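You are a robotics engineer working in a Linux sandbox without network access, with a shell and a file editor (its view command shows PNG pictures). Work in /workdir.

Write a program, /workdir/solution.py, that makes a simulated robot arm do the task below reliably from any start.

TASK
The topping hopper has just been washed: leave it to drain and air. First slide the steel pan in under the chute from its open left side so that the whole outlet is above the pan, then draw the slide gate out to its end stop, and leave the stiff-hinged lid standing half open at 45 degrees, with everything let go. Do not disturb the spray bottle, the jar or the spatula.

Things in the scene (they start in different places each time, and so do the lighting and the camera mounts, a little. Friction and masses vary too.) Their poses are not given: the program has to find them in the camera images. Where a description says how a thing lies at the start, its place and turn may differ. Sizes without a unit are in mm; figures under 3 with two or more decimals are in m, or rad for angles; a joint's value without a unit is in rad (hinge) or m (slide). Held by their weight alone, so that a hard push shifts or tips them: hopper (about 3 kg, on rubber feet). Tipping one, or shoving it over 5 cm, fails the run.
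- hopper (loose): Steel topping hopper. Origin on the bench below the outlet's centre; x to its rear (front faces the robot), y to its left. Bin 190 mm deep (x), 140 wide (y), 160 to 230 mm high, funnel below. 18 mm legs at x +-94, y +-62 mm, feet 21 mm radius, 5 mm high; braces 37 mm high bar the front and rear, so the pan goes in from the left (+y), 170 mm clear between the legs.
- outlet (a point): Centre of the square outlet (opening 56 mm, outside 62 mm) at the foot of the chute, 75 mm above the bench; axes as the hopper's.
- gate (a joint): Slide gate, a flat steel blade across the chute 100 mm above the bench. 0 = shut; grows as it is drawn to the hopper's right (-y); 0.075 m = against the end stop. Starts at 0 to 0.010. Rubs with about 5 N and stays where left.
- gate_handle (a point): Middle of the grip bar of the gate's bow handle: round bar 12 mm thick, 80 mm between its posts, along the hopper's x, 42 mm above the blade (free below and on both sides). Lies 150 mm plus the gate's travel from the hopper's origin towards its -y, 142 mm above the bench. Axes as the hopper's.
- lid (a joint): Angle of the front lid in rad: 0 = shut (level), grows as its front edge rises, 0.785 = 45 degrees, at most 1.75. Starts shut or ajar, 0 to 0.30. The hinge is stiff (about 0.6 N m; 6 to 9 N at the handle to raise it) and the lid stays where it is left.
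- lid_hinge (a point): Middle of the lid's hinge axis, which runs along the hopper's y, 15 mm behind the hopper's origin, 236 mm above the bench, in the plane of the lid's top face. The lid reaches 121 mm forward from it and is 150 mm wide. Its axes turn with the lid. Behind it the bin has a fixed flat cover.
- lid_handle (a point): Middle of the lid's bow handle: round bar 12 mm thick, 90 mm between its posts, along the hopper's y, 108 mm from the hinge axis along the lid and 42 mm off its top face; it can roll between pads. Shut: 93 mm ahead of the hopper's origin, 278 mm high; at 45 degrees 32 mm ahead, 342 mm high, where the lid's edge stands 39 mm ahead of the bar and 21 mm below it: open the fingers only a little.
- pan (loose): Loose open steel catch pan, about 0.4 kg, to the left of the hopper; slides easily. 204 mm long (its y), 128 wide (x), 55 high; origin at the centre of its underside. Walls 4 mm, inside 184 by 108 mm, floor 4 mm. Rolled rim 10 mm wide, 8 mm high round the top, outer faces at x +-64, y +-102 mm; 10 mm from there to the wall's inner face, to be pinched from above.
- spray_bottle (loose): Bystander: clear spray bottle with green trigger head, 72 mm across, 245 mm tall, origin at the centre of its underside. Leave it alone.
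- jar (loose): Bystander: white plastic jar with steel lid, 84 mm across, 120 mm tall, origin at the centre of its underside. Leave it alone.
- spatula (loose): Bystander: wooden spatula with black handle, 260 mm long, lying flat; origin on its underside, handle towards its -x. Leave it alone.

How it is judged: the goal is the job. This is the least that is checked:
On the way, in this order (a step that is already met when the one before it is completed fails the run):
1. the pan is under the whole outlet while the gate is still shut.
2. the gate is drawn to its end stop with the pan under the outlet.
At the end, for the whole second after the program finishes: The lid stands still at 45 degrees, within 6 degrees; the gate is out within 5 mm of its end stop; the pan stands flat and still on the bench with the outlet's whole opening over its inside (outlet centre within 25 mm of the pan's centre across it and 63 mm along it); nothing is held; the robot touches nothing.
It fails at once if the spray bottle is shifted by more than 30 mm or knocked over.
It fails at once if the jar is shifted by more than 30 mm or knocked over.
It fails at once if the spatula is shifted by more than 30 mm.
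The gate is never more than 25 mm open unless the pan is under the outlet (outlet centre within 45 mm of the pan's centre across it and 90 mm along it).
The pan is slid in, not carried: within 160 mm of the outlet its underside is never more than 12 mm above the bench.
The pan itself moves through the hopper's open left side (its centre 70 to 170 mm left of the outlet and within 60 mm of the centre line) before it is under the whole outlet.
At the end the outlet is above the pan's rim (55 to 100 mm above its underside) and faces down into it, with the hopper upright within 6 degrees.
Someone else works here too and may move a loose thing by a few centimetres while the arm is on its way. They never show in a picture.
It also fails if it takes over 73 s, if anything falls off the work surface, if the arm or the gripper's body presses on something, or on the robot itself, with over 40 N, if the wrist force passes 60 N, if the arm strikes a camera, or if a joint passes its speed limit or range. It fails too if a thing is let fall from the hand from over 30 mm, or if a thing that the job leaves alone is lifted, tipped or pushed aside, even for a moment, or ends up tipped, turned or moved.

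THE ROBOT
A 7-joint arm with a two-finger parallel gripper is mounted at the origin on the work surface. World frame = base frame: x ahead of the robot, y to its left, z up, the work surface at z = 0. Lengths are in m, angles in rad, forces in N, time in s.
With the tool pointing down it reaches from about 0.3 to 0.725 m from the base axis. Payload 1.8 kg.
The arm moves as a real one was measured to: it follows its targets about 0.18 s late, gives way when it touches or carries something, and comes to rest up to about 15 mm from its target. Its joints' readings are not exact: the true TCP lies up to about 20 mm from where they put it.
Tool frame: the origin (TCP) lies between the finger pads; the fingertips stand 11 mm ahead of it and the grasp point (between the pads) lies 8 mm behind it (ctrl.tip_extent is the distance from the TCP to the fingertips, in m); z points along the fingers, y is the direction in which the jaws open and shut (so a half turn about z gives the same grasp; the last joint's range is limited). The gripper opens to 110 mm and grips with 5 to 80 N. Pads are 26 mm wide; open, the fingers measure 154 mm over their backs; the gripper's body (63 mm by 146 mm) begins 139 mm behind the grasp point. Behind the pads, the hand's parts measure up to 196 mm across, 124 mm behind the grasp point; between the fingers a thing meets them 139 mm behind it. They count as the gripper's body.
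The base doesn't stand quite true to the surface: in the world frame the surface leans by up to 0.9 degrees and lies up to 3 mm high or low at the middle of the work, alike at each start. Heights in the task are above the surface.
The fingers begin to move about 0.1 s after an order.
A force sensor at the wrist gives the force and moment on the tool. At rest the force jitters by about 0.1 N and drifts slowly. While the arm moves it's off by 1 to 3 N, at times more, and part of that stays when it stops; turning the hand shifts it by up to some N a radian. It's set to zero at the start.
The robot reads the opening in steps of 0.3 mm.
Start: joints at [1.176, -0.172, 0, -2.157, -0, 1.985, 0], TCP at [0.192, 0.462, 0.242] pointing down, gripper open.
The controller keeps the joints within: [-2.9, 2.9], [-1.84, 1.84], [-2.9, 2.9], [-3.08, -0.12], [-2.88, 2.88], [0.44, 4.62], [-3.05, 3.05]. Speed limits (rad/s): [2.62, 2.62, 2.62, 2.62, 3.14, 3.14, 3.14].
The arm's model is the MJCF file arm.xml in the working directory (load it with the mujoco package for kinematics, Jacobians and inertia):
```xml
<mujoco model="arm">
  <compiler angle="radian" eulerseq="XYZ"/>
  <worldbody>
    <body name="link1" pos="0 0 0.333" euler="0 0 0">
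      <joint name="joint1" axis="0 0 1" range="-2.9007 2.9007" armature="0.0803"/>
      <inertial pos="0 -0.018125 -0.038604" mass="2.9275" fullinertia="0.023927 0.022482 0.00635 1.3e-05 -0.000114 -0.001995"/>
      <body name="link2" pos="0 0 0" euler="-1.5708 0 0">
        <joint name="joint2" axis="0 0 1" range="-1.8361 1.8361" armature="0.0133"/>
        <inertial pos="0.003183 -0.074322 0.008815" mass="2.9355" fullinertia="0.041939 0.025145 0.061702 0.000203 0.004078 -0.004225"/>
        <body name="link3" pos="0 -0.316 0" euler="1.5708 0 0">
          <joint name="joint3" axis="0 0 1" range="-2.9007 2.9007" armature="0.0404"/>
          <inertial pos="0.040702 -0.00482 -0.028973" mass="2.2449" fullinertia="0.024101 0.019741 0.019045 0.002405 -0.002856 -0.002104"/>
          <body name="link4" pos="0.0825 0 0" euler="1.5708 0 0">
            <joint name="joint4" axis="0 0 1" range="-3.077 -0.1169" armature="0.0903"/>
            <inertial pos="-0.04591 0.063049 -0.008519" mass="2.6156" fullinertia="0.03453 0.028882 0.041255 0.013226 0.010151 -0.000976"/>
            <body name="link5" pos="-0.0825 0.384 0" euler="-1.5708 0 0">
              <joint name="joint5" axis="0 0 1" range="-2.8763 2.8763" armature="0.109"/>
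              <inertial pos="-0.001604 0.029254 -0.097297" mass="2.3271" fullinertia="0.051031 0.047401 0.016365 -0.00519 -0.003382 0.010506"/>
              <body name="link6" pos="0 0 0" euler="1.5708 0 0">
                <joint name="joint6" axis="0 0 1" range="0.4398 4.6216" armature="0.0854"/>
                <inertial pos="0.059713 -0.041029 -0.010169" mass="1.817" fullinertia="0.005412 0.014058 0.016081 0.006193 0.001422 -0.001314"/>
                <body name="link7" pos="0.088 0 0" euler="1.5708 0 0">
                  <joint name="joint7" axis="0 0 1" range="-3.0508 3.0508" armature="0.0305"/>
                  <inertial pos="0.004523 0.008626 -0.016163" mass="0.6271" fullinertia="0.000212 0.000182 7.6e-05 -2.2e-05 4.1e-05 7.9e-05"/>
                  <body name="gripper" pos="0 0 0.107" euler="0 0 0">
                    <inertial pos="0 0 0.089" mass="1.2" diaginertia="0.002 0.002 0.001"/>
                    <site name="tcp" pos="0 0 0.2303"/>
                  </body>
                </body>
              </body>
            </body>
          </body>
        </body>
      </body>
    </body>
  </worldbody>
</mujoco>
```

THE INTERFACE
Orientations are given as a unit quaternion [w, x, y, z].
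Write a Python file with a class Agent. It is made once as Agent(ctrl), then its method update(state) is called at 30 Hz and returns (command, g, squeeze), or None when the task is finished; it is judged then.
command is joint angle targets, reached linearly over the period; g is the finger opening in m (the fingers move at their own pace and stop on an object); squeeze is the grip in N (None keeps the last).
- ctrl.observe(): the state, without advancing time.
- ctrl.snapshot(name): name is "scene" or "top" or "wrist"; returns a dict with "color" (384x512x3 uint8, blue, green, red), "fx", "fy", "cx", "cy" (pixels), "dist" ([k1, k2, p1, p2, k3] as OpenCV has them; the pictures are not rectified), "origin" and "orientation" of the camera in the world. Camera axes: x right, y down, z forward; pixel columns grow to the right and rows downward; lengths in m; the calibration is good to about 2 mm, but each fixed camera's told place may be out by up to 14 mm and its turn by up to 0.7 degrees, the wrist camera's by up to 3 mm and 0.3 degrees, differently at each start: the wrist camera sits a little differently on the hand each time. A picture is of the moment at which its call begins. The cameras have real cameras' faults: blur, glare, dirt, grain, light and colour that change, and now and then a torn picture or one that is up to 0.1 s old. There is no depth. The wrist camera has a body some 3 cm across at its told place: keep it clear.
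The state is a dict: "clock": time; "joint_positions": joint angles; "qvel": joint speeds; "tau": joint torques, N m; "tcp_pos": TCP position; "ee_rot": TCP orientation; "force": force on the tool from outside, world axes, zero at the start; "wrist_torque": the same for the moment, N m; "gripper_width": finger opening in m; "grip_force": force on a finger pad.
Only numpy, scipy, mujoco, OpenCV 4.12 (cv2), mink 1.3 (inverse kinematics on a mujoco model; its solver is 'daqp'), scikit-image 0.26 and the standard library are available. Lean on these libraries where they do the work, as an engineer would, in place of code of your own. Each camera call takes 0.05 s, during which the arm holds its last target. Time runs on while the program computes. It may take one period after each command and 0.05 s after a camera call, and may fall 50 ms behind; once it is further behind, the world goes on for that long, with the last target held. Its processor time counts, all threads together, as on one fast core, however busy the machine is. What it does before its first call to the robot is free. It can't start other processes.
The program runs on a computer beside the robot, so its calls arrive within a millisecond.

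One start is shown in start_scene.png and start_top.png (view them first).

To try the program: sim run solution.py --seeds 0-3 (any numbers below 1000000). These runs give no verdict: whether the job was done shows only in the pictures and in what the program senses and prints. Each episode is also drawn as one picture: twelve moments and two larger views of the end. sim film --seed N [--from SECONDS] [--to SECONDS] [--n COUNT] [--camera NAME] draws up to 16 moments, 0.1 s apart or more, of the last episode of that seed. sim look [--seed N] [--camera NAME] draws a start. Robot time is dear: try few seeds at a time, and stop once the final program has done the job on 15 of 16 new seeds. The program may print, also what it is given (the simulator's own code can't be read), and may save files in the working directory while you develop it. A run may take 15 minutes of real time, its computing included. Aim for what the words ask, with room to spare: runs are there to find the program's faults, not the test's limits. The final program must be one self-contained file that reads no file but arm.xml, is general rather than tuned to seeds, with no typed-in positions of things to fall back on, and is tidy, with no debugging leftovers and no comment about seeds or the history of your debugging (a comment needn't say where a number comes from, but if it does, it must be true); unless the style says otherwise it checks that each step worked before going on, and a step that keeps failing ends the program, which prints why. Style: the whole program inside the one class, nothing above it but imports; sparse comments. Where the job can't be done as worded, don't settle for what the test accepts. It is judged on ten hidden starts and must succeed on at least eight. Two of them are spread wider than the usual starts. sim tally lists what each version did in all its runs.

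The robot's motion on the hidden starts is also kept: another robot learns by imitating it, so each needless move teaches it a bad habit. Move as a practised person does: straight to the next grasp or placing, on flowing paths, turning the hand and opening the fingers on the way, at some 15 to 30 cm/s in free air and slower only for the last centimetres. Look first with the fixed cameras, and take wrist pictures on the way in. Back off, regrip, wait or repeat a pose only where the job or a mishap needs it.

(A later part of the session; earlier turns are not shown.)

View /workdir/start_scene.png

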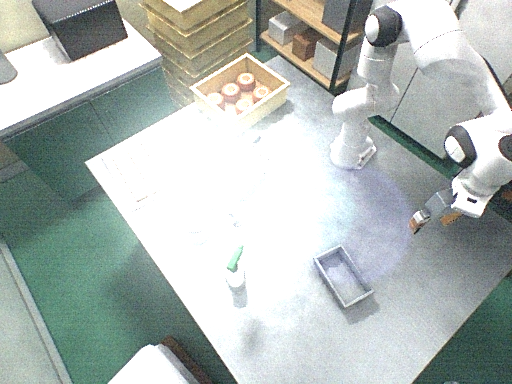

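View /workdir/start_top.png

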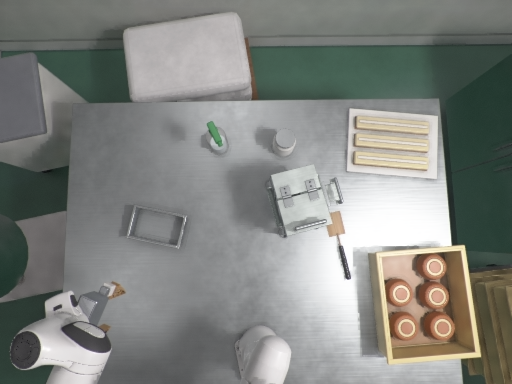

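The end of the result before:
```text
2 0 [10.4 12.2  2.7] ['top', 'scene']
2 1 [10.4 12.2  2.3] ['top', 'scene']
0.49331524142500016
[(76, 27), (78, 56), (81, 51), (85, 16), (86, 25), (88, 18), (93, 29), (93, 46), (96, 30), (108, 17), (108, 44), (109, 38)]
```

```bash
cd /workdir && md5sum solution.py && sim run solution.py --seeds 200-203 | tee dev/final_a.txt
```

```text
be88ab4d297d95828736f47650035ec2  solution.py
seed 200: ran (17.84 s, 0.61 s of it while the program computed)
  peaks (forces smoothed over 0.04 s; joint_speed as a share of its limit): {'wrist_N': 9.32, 'joint_speed': 0.5}
  printed:
    The outlet is 8 mm across and 25 mm along from the pan's centre.
    The gate met its end stop after 72 mm of an expected 71.
    The lid stands at 44.9 degrees.
    Done.
seed 201: ran (17.61 s, 0.61 s of it while the program computed)
  peaks (forces smoothed over 0.04 s; joint_speed as a share of its limit): {'wrist_N': 9.88, 'joint_speed': 0.57}
  printed:
    The outlet is 6 mm across and 18 mm along from the pan's centre.
    The gate met its end stop after 66 mm of an expected 64.
    The lid stands at 47.2 degrees.
    Done.
seed 202: ran (22.95 s, 0.7 s of it while the program computed)
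  peaks (forces smoothed over 0.04 s; joint_speed as a share of its limit): {'wrist_N': 12.18, 'joint_speed': 0.54}
  printed:
    The pan's way in is blocked: turning the hopper by 5 degrees.
    The outlet is 2 mm across and 26 mm along from the pan's centre.
    The gate met its end stop after 68 mm of an expected 65.
    The lid stands at 45.1 degrees.
    Done.
seed 203: ran (19.77 s, 0.68 s of it while the program computed)
  peaks (forces smoothed over 0.04 s; joint_speed as a share of its limit): {'wrist_N': 9.83, 'joint_speed': 0.56}; upsets: ['hopper was moved 23 mm at 5.5 s']
  printed:
    The hopper has been moved: planning the pan's way afresh.
    The outlet is 5 mm across and 27 mm along from the pan's centre.
    The gate met its end stop after 67 mm of an expected 64.
    The lid stands at 46.4 degrees.
    Done.
seed 200 drawn, picture: /workdir/pics/film_89_200.png
seed 201 drawn, picture: /workdir/pics/film_89_201.png
seed 202 drawn, picture: /workdir/pics/film_89_202.png
seed 203 drawn, picture: /workdir/pics/film_89_203.png
4 run
```

```bash
cd /workdir && sim run solution.py --seeds 204-207 | tee dev/final_b.txt; cat > dev/ends.py <<'E'
import cv2,glob,sys,numpy as np
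ims=[]
for s in sys.argv[1:]:
    im=cv2.imread(sorted(glob.glob(f'/workdir/pics/film_*_{s}.png'))[-1])
    row=np.hstack([cv2.resize(im[:225,:300],(450,338)),cv2.resize(im[450:675,900:],(450,338)),cv2.resize(im[675:],(900,338))])
    cv2.putText(row,s,(5,330),0,1,(0,255,255),2);ims.append(row)
cv2.imwrite('/workdir/pics/z.png',np.vstack(ims))
E
python dev/ends.py 200 201 202 203
```

View /workdir/pics/z.png

```text
seed 204: ran (16.95 s, 1.05 s of it while the program computed)
  peaks (forces smoothed over 0.04 s; joint_speed as a share of its limit): {'wrist_N': 9.66, 'joint_speed': 0.58}
  printed:
    The outlet is 2 mm across and 29 mm along from the pan's centre.
    The gate met its end stop after 69 mm of an expected 67.
    The lid stands at 46.8 degrees.
    Done.
seed 205: ran (19.59 s, 1.14 s of it while the program computed)
  peaks (forces smoothed over 0.04 s; joint_speed as a share of its limit): {'wrist_N': 9.08, 'joint_speed': 0.51}; upsets: ['hopper was moved 21 mm at 5.8 s']
  printed:
    The hopper has been moved: planning the pan's way afresh.
    The outlet is 4 mm across and 30 mm along from the pan's centre.
    The gate met its end stop after 68 mm of an expected 65.
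    The lid stands at 44.6 degrees.
    Done.
seed 206: ran (18.68 s, 0.98 s of it while the program computed)
  peaks (forces smoothed over 0.04 s; joint_speed as a share of its limit): {'wrist_N': 9.56, 'joint_speed': 0.53}; upsets: ['hopper was moved 22 mm at 5.4 s']
  printed:
    The hopper has been moved: planning the pan's way afresh.
    The outlet is 4 mm across and 33 mm along from the pan's centre.
    The gate met its end stop after 67 mm of an expected 65.
    The lid stands at 45.8 degrees.
    Done.
seed 207: ran (19.16 s, 1.11 s of it while the program computed)
  peaks (forces smoothed over 0.04 s; joint_speed as a share of its limit): {'wrist_N': 9.92, 'joint_speed': 0.53}; upsets: ['hopper was moved 16 mm at 4.3 s']
  printed:
    The hopper has been moved: planning the pan's way afresh.
    The outlet is 0 mm across and 28 mm along from the pan's centre.
    The gate met its end stop after 68 mm of an expected 65.
    The lid stands at 46.8 degrees.
    Done.
seed 204 drawn, picture: /workdir/pics/film_93_204.png
seed 205 drawn, picture: /workdir/pics/film_93_205.png
seed 206 drawn, picture: /workdir/pics/film_93_206.png
seed 207 drawn, picture: /workdir/pics/film_93_207.png
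4 run
```

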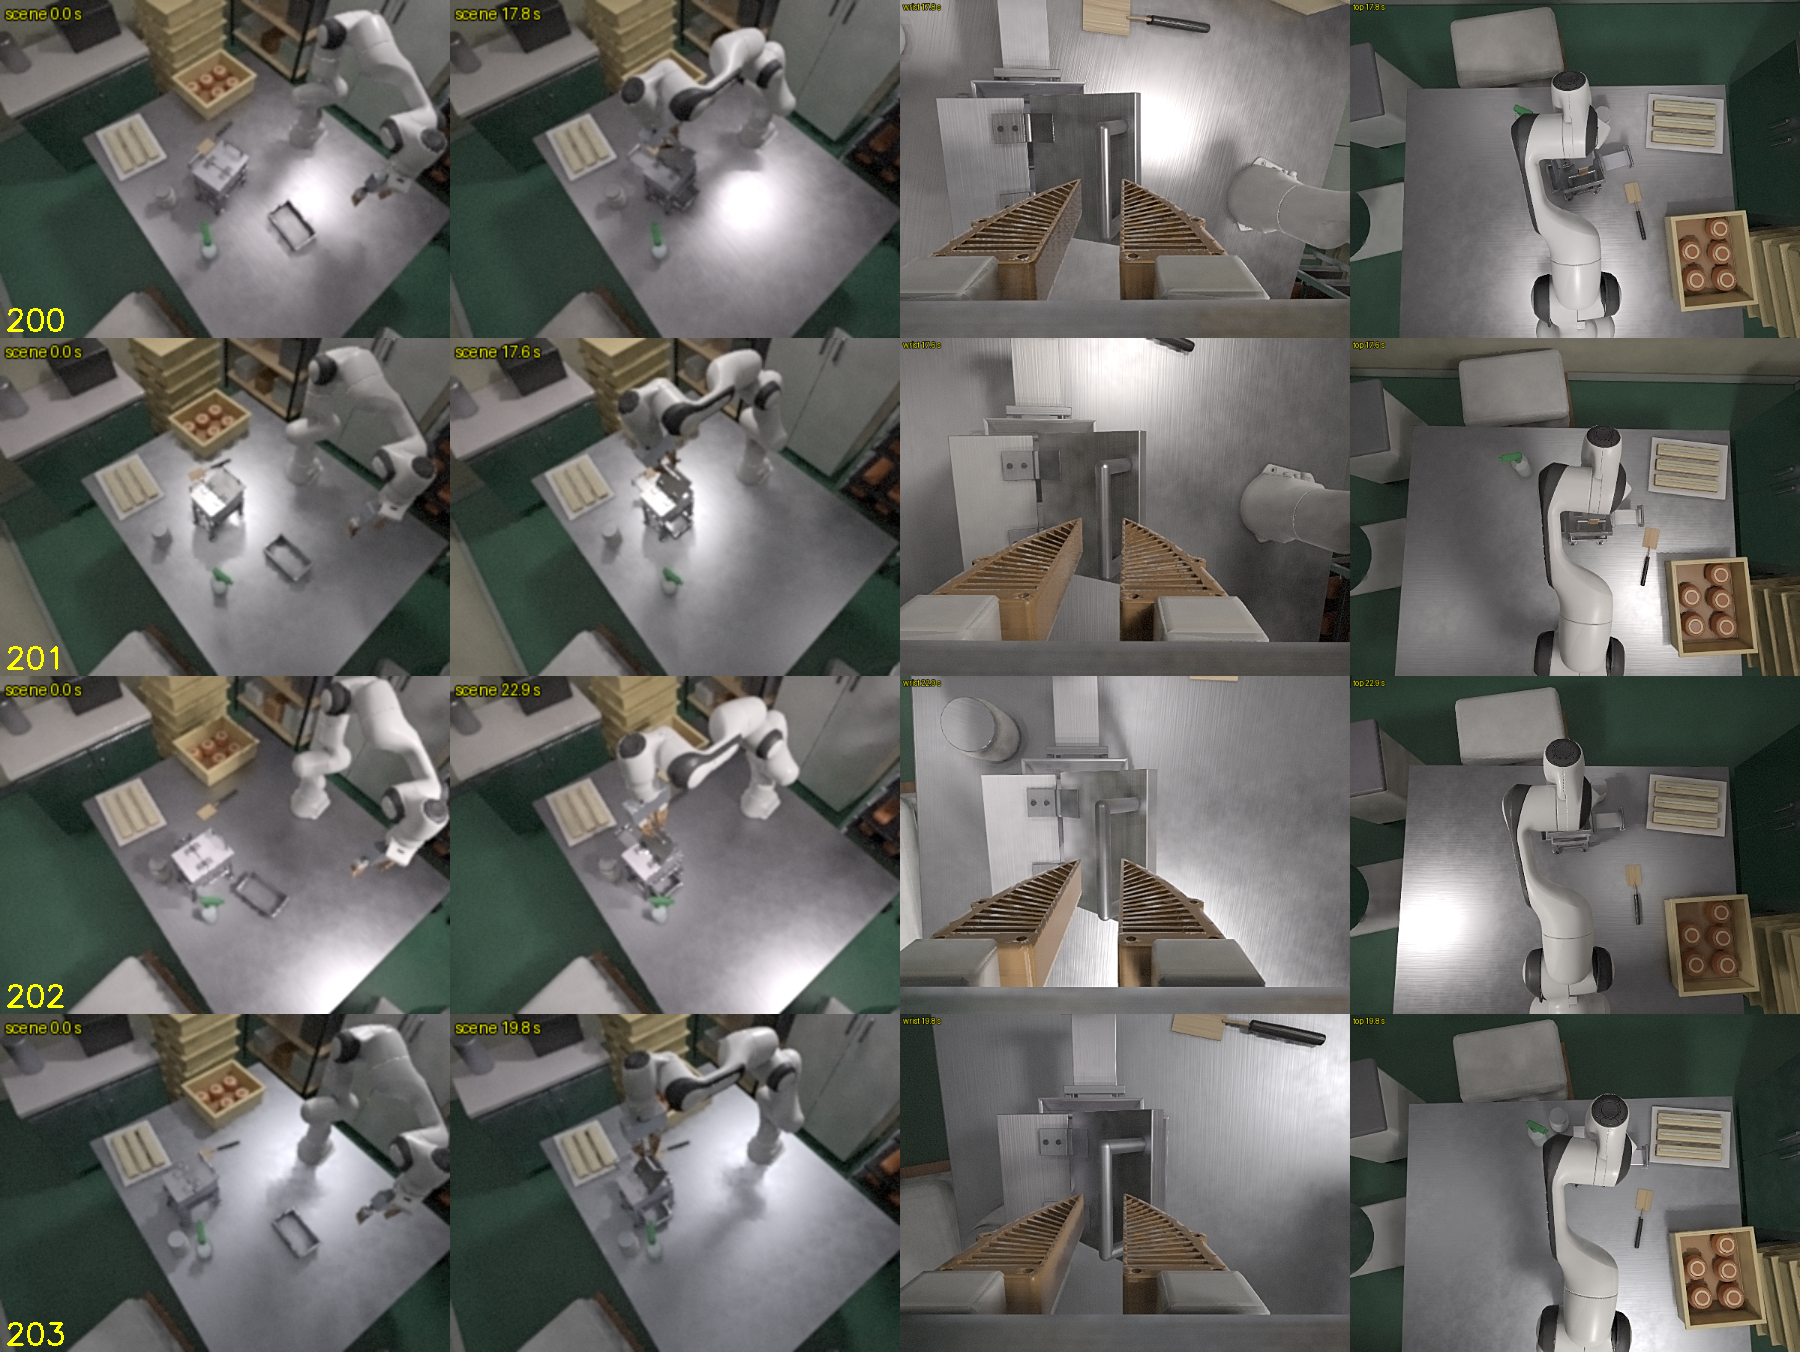

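```bash
cd /workdir && sim run solution.py --seeds 208-211 | tee dev/final_c.txt; python dev/ends.py 204 205 206 207
```

View /workdir/pics/z.png

```text
seed 208: ran (17.97 s, 0.83 s of it while the program computed)
  peaks (forces smoothed over 0.04 s; joint_speed as a share of its limit): {'wrist_N': 12.23, 'joint_speed': 0.5}
  printed:
    The pan is hard to see under the hopper: going by where the hand left it.
    The gate met its end stop after 74 mm of an expected 72.
    The lid stands at 43.0 degrees.
    Done.
seed 209: ran (18.44 s, 0.82 s of it while the program computed)
  peaks (forces smoothed over 0.04 s; joint_speed as a share of its limit): {'wrist_N': 10.22, 'joint_speed': 0.55}
  printed:
    The outlet is 0 mm across and 27 mm along from the pan's centre.
    The gate met its end stop after 73 mm of an expected 70.
    The lid stands at 42.8 degrees.
    Done.
seed 210: ran (19.32 s, 0.98 s of it while the program computed)
  peaks (forces smoothed over 0.04 s; joint_speed as a share of its limit): {'wrist_N': 10.77, 'joint_speed': 0.57}; upsets: ['hopper was moved 23 mm at 5.7 s']
  printed:
    The hopper has been moved: planning the pan's way afresh.
    The outlet is 4 mm across and 33 mm along from the pan's centre.
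    The gate met its end stop after 69 mm of an expected 70.
    The lid stands at 44.5 degrees.
    Done.
seed 211: ran (19.17 s, 0.79 s of it while the program computed)
  peaks (forces smoothed over 0.04 s; joint_speed as a share of its limit): {'wrist_N': 9.26, 'joint_speed': 0.49}; upsets: ['hopper was moved 22 mm at 5.4 s']
  printed:
    The hopper has been moved: planning the pan's way afresh.
    The outlet is 4 mm across and 19 mm along from the pan's centre.
    The gate met its end stop after 70 mm of an expected 68.
    The lid stands at 44.4 degrees.
    Done.
seed 208 drawn, picture: /workdir/pics/film_97_208.png
seed 209 drawn, picture: /workdir/pics/film_97_209.png
seed 210 drawn, picture: /workdir/pics/film_97_210.png
seed 211 drawn, picture: /workdir/pics/film_97_211.png
4 run
```

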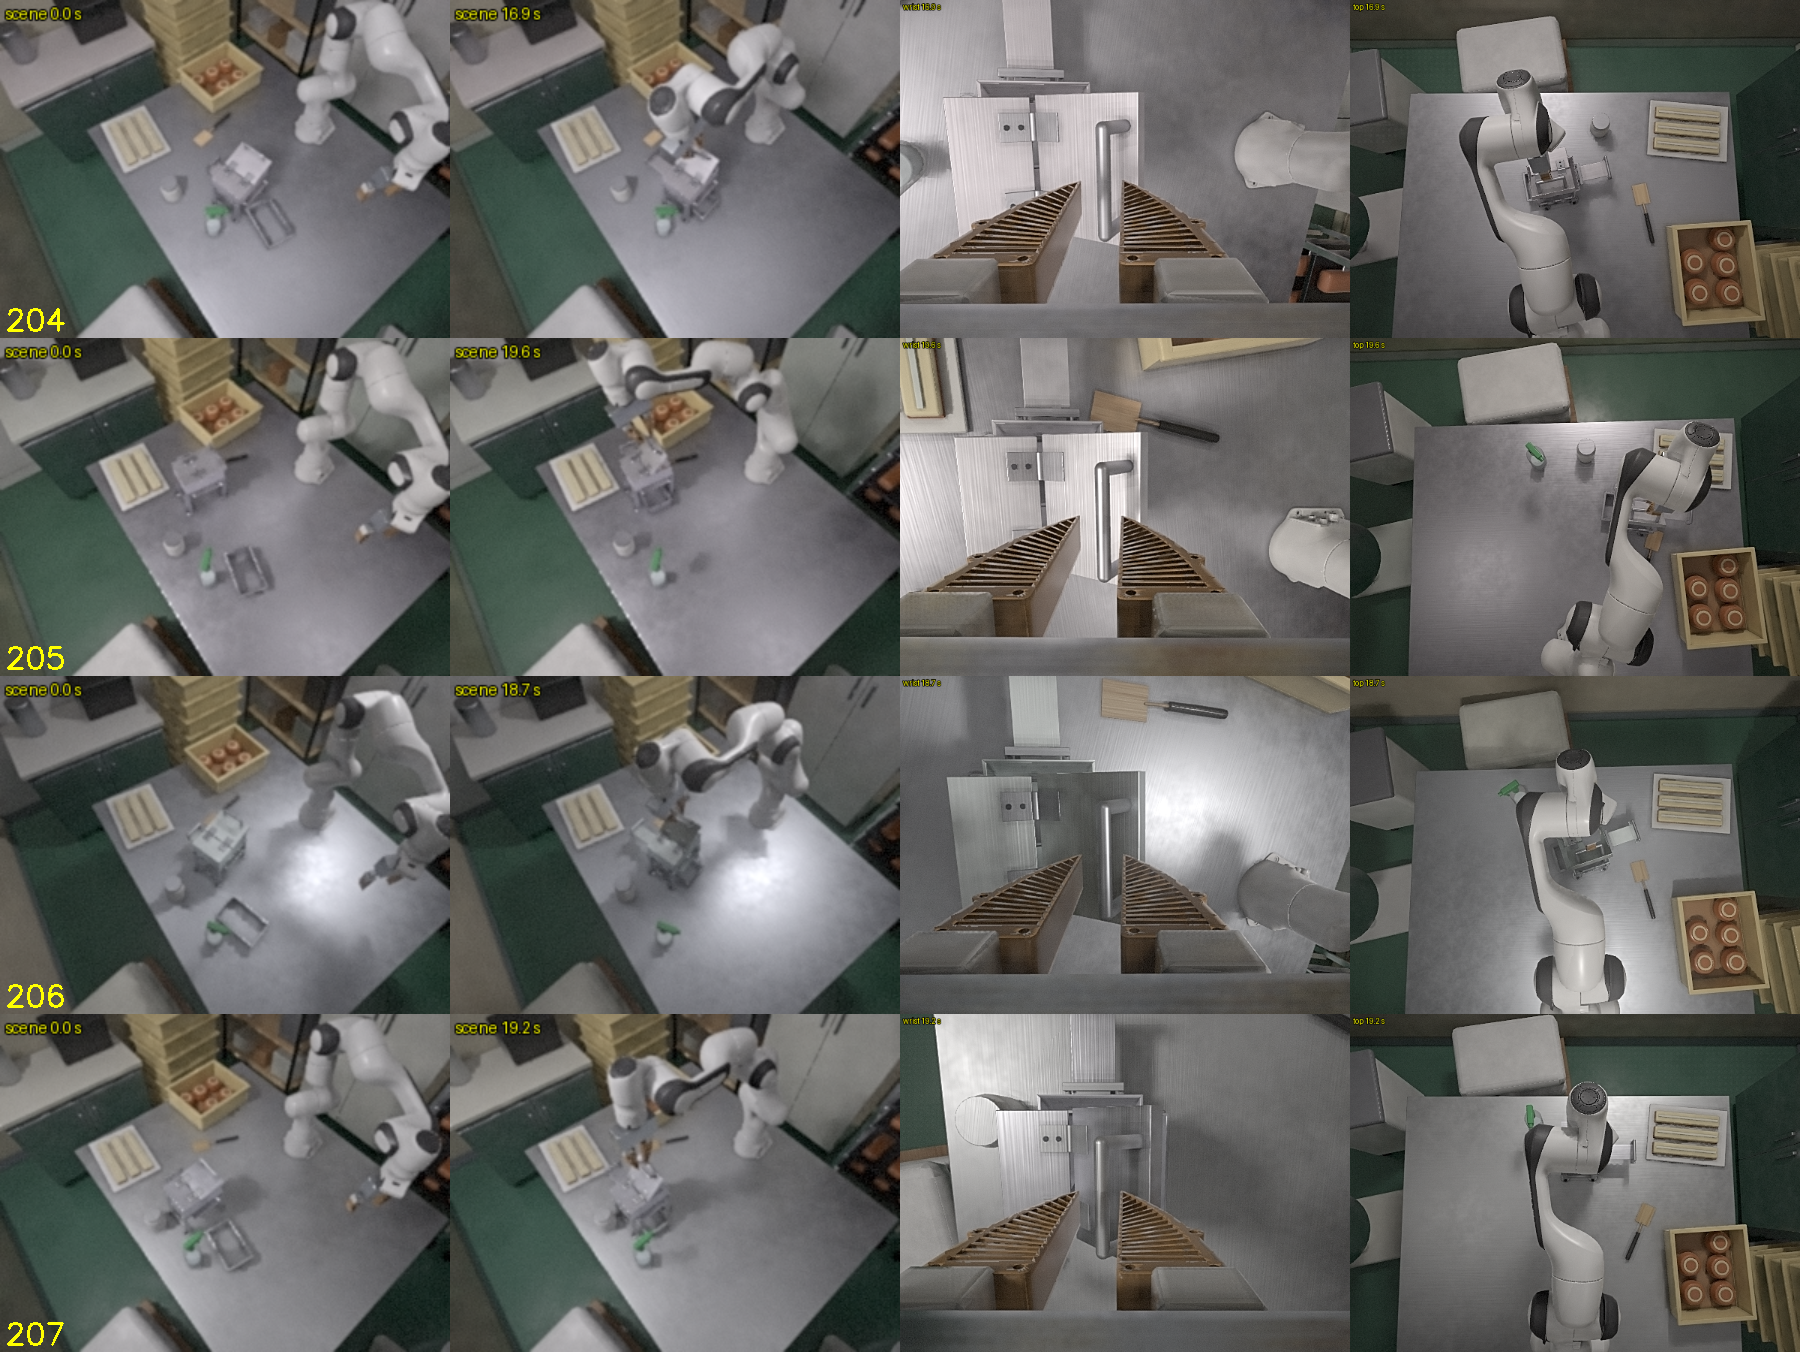

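```bash
cd /workdir && sim run solution.py --seeds 212-215 | tee dev/final_d.txt; python dev/ends.py 208 209 210 211; sim film --seed 208 --from 6 --to 11 --n 4 --camera scene; sim tally | tail -4
```

View /workdir/pics/z.png

```text
seed 212: ran (18.35 s, 1.15 s of it while the program computed)
  peaks (forces smoothed over 0.04 s; joint_speed as a share of its limit): {'wrist_N': 9.96, 'joint_speed': 0.5}
  printed:
    The outlet is 3 mm across and 27 mm along from the pan's centre.
    The gate met its end stop after 69 mm of an expected 65.
    The lid stands at 46.8 degrees.
    Done.
seed 213: ran (18.44 s, 0.96 s of it while the program computed)
  peaks (forces smoothed over 0.04 s; joint_speed as a share of its limit): {'wrist_N': 10.29, 'joint_speed': 0.5}
  printed:
    The outlet is 0 mm across and 24 mm along from the pan's centre.
    The gate met its end stop after 76 mm of an expected 73.
    The lid stands at 44.3 degrees.
    Done.
seed 214: ran (20.02 s, 1.02 s of it while the program computed)
  peaks (forces smoothed over 0.04 s; joint_speed as a share of its limit): {'wrist_N': 9.74, 'joint_speed': 0.51}; upsets: ['hopper was moved 24 mm at 5.9 s']
  printed:
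    The hopper has been moved: planning the pan's way afresh.
    The pan is hard to see under the hopper: going by where the hand left it.
    The gate met its end stop after 69 mm of an expected 67.
    The lid stands at 42.7 degrees.
    Done.
seed 215: ran (18.23 s, 1.03 s of it while the program computed)
  peaks (forces smoothed over 0.04 s; joint_speed as a share of its limit): {'wrist_N': 9.29, 'joint_speed': 0.56}; upsets: ['hopper was moved 25 mm at 4.1 s']
  printed:
    The hopper has been moved: planning the pan's way afresh.
    The outlet is 1 mm across and 28 mm along from the pan's centre.
    The gate met its end stop after 74 mm of an expected 72.
    The lid stands at 44.1 degrees.
    Done.
seed 212 drawn, picture: /workdir/pics/film_101_212.png
seed 213 drawn, picture: /workdir/pics/film_101_213.png
seed 214 drawn, picture: /workdir/pics/film_101_214.png
seed 215 drawn, picture: /workdir/pics/film_101_215.png
4 run
picture: /workdir/pics/part_0_208.png
version 8, dev/dbg.py: 6 runs, on seeds 100-105; peak wrist force 11 N, highest fall 0 mm, largest shift of a thing to be left alone 0 mm
version 9, dev/dbg.py: 3 runs, on seeds 7,11,53; peak wrist force 10 N, highest fall 0 mm, largest shift of a thing to be left alone 0 mm
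version 10, dev/fault.py: 1 runs, on seeds 106; peak wrist force 10 N, highest fall 0 mm, largest shift of a thing to be left alone 0 mm
version 11, solution.py as it stands: 16 runs, on seeds 200-215; peak wrist force 12 N, highest fall 0 mm, largest shift of a thing to be left alone 0 mm
```

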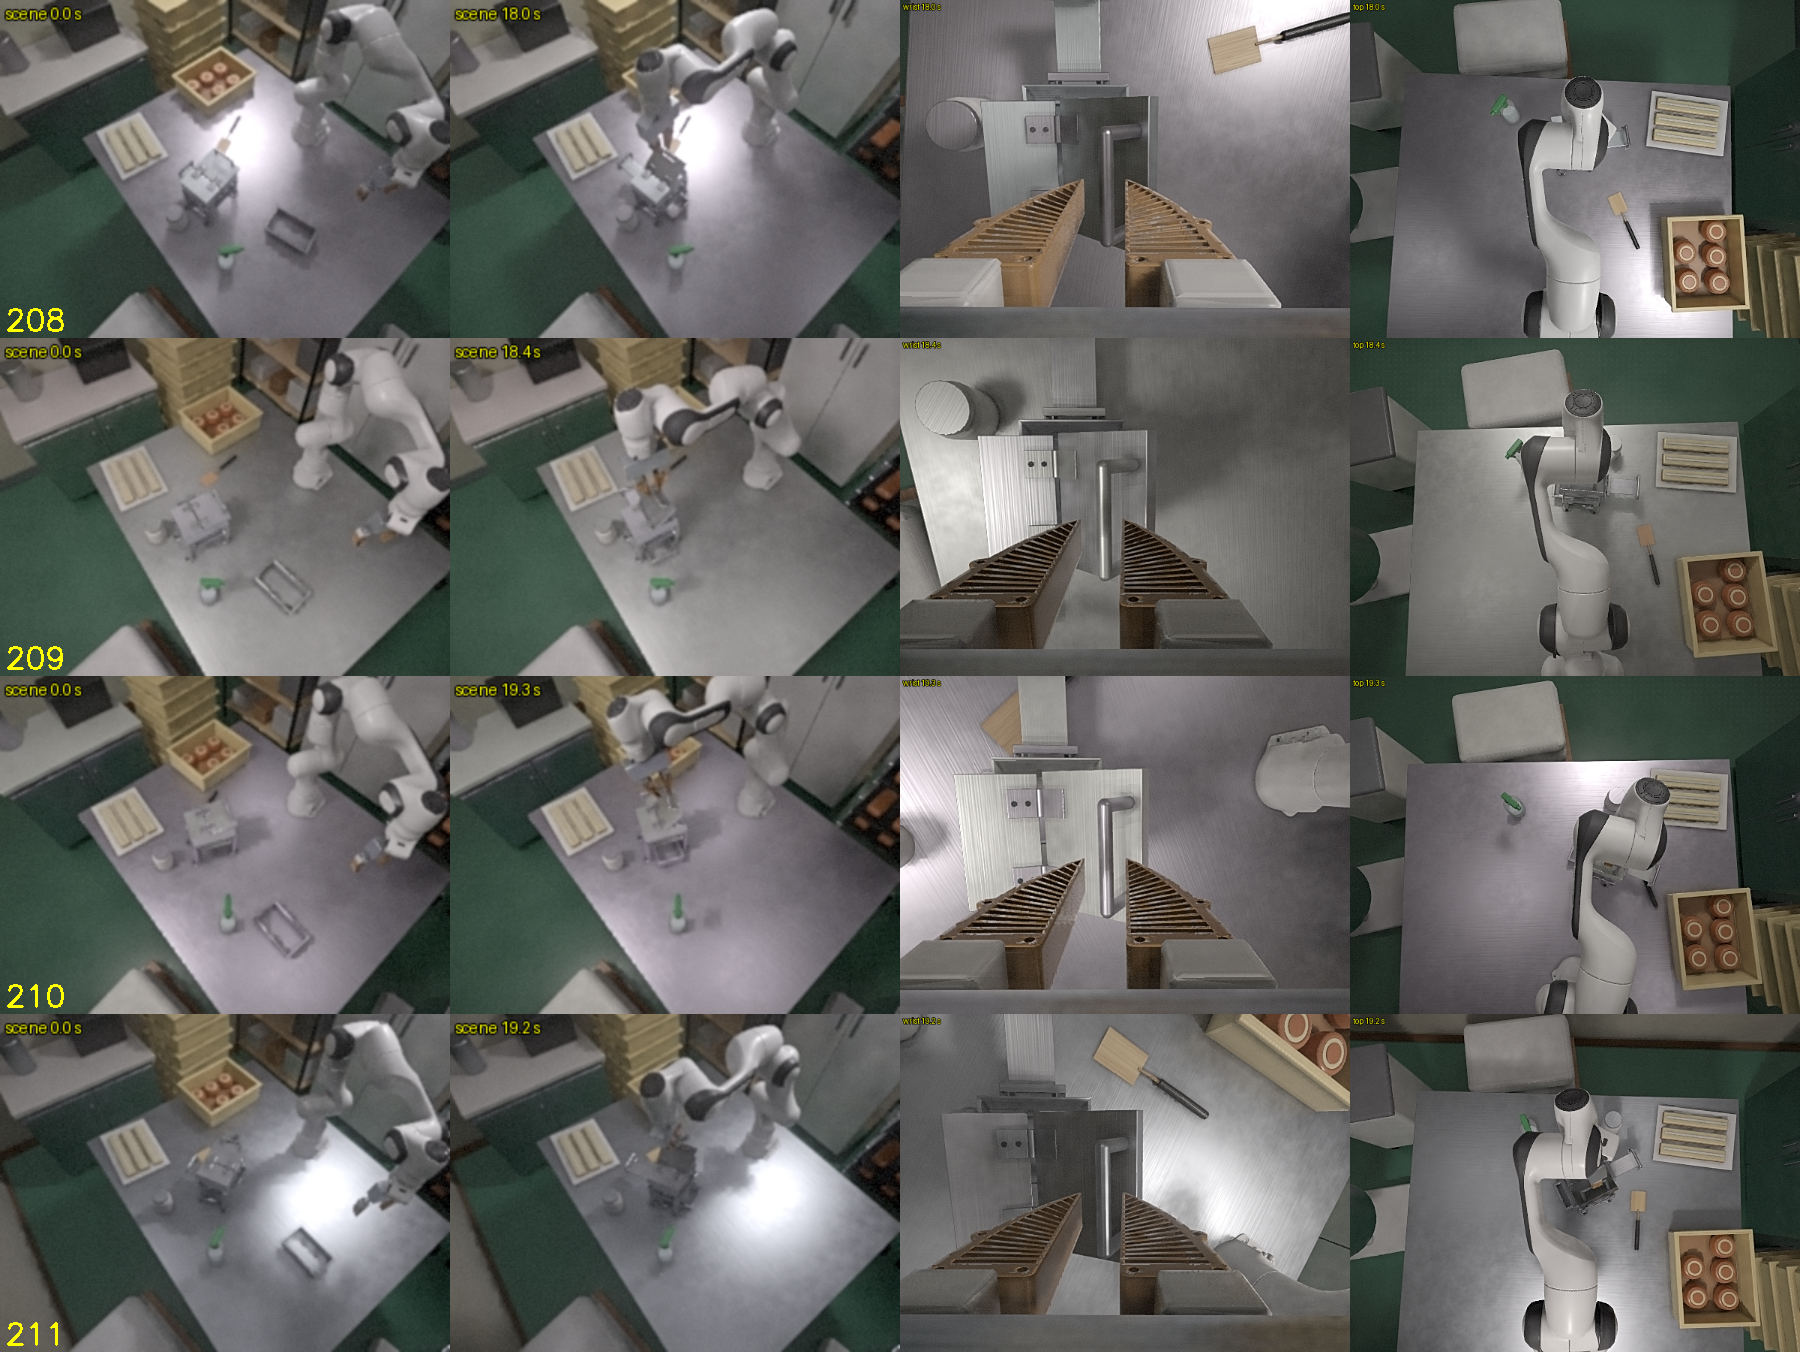

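```bash
cd /workdir && python dev/ends.py 212 213 214 215; sim film --seed 214 --from 8 --to 13 --n 4 --camera scene; python - <<'E'
import cv2,glob,numpy as np
ims=[cv2.imread(sorted(glob.glob(f'/workdir/pics/part_*_{s}.png'))[-1]) for s in (208,214)]
print([i.shape for i in ims])
cv2.imwrite('/workdir/pics/z2.png',np.vstack(ims))
E
md5sum solution.py; head -14 solution.py; grep -n -i "seed\|debug\|open(" solution.py; wc -l solution.py
```

View /workdir/pics/z.png

View /workdir/pics/z2.png

```text
picture: /workdir/pics/part_1_214.png
[(900, 1200, 3), (900, 1200, 3)]
be88ab4d297d95828736f47650035ec2  solution.py
from itertools import product
from types import SimpleNamespace

import cv2
import mink
import mujoco
import numpy as np
from numpy.lib.stride_tricks import sliding_window_view
from scipy.interpolate import BSpline
from scipy.optimize import least_squares
from scipy.spatial.transform import Rotation


class Agent:
1079 solution.py
```

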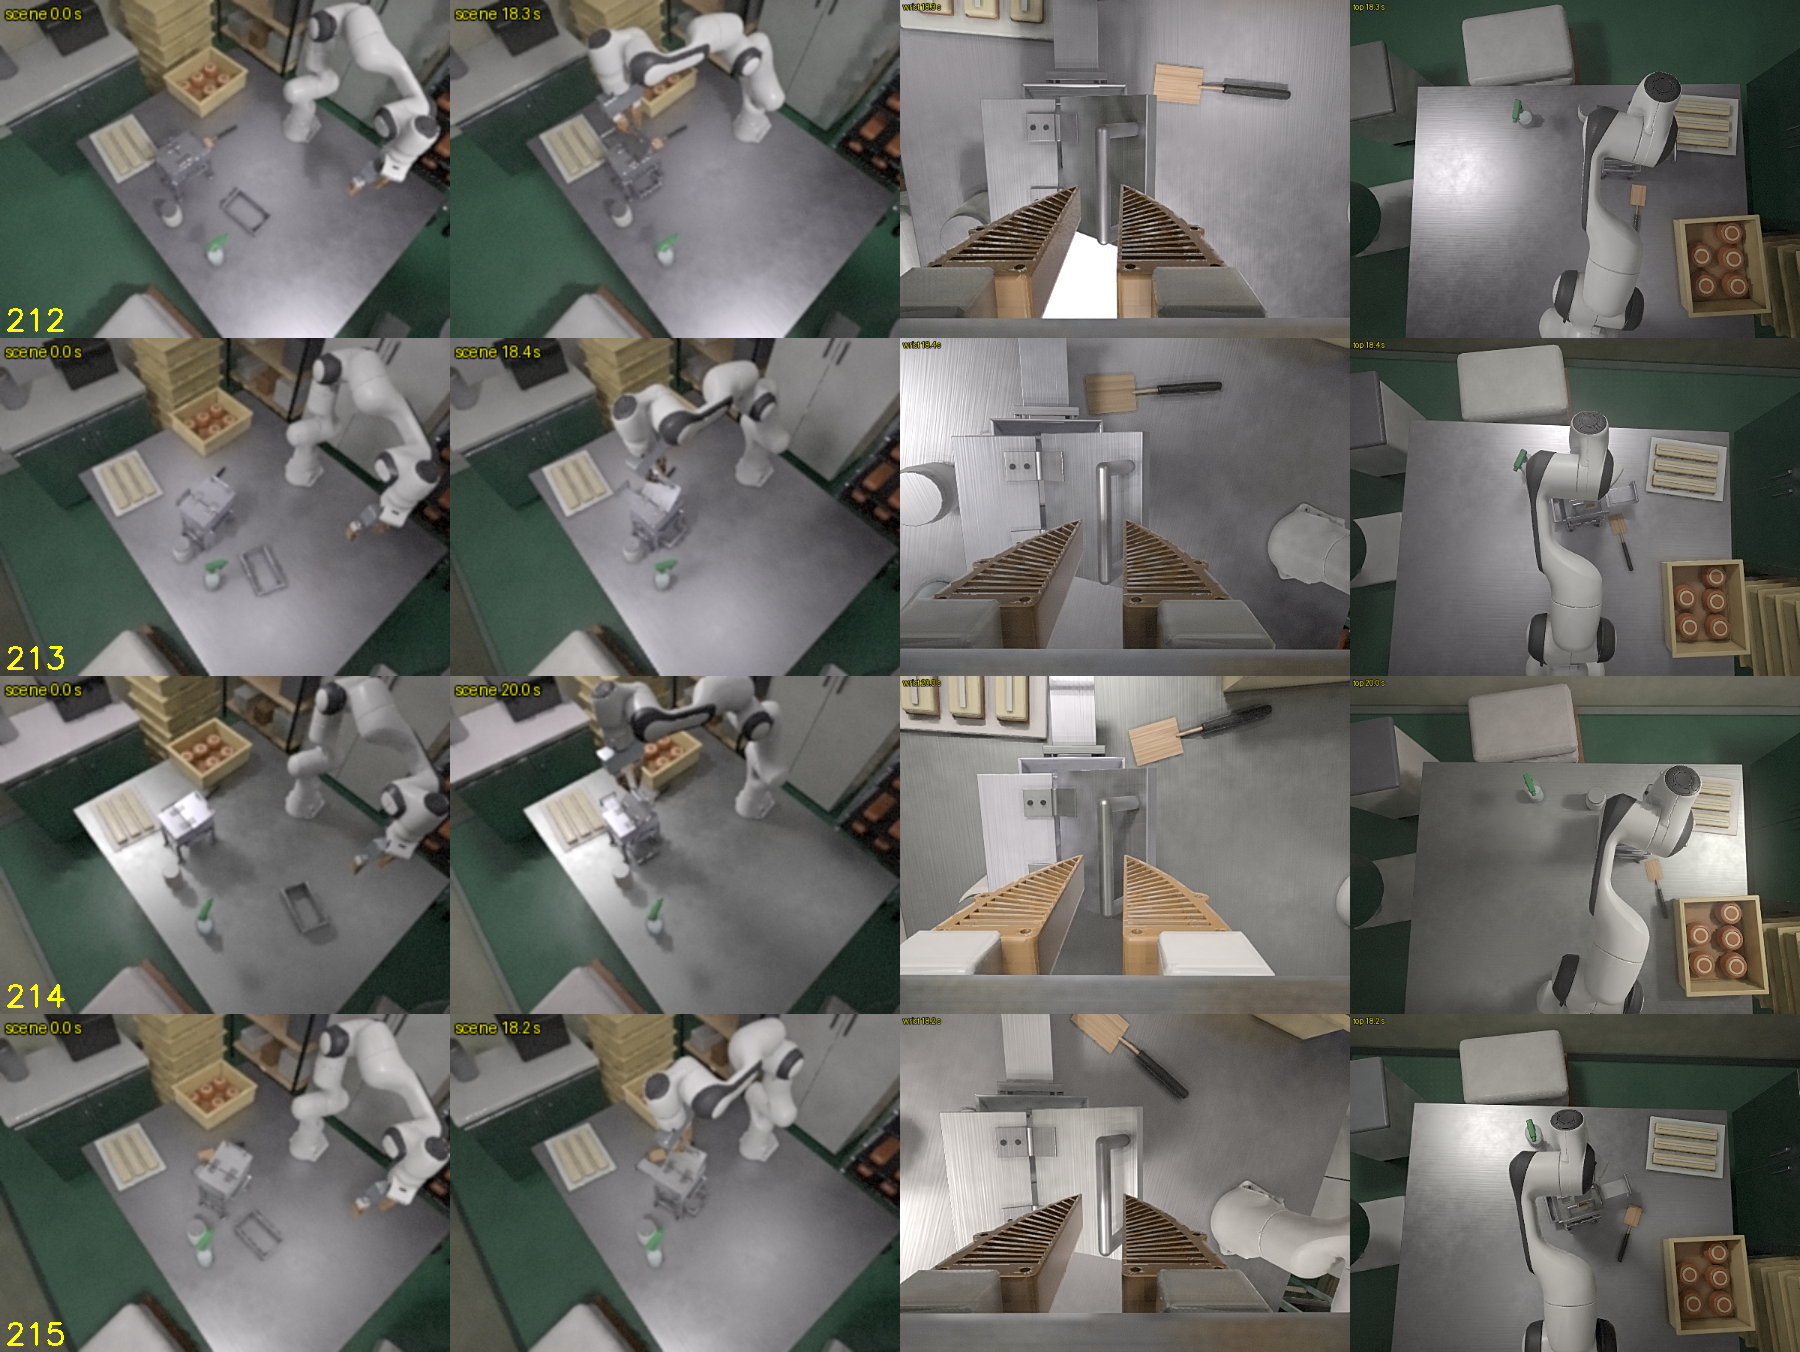

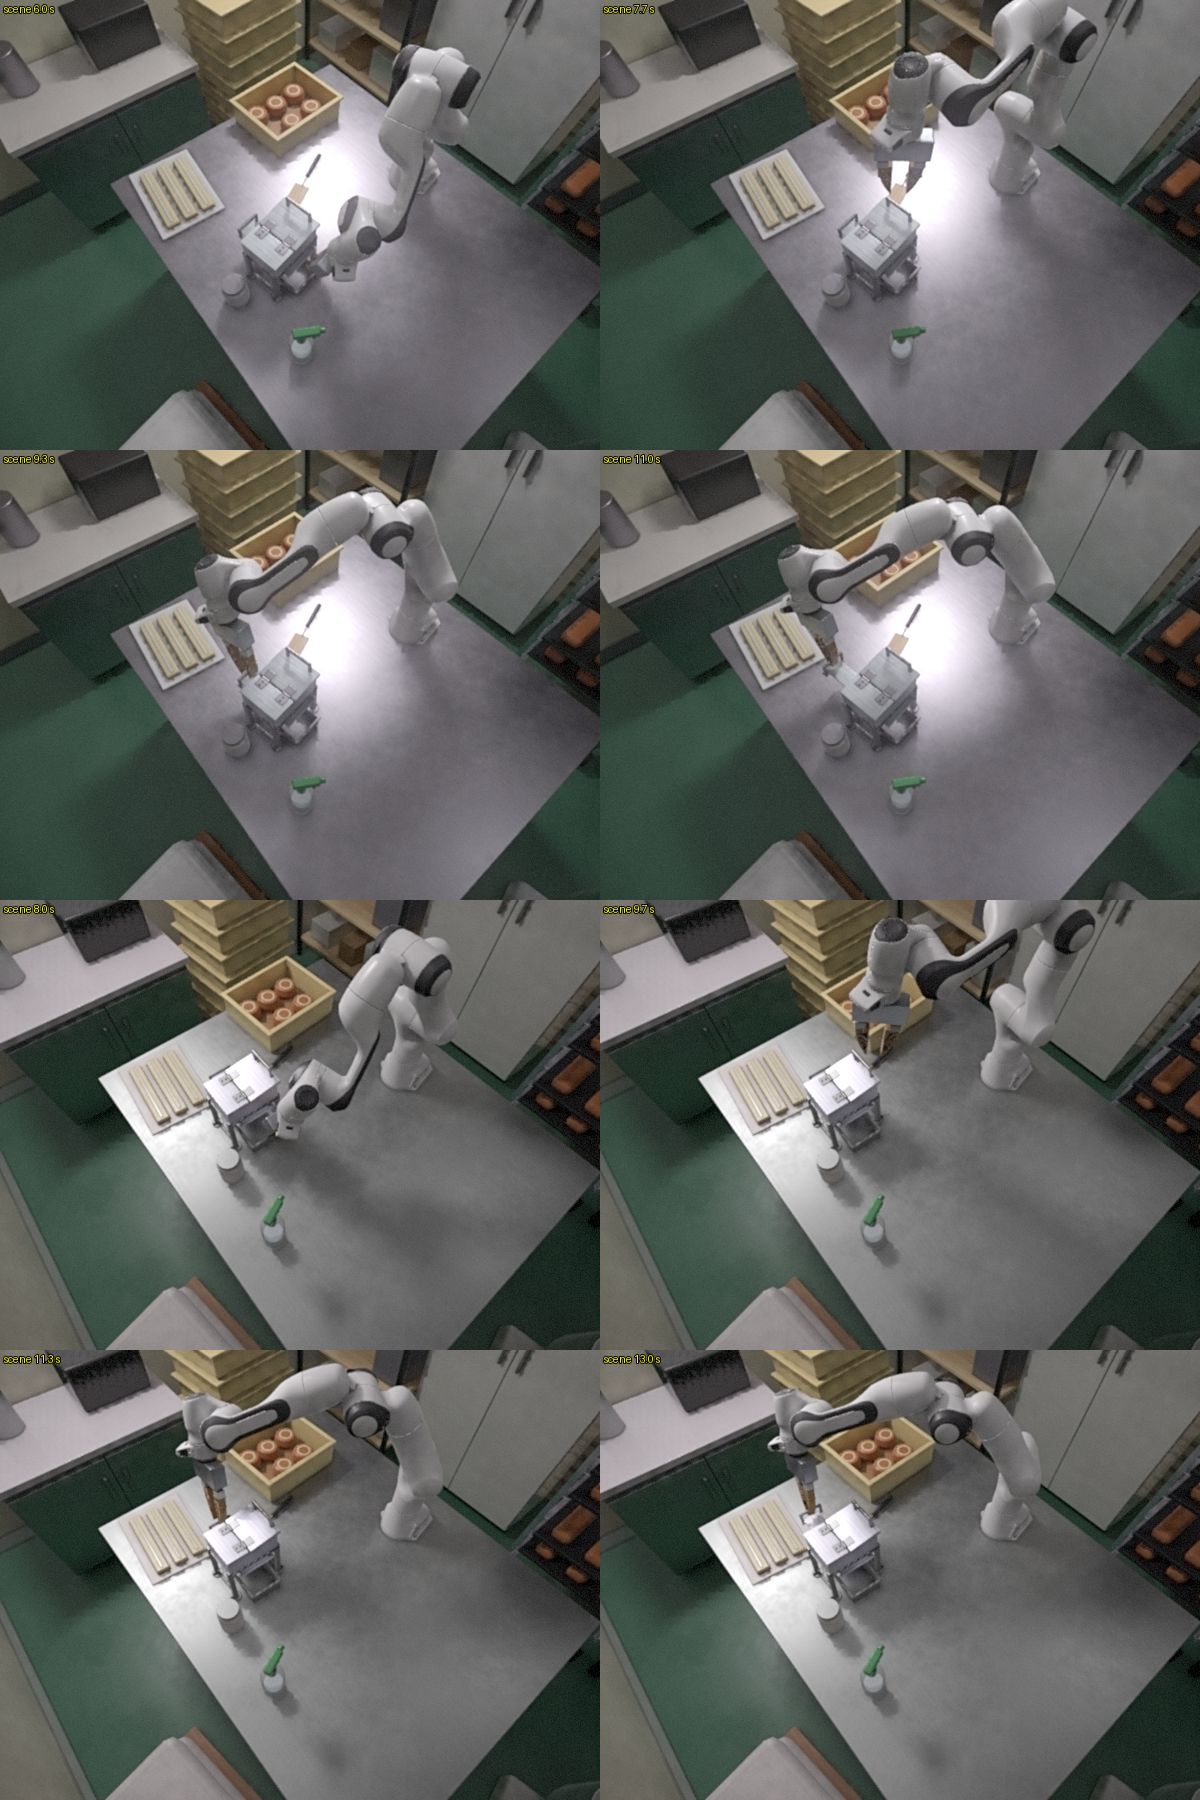

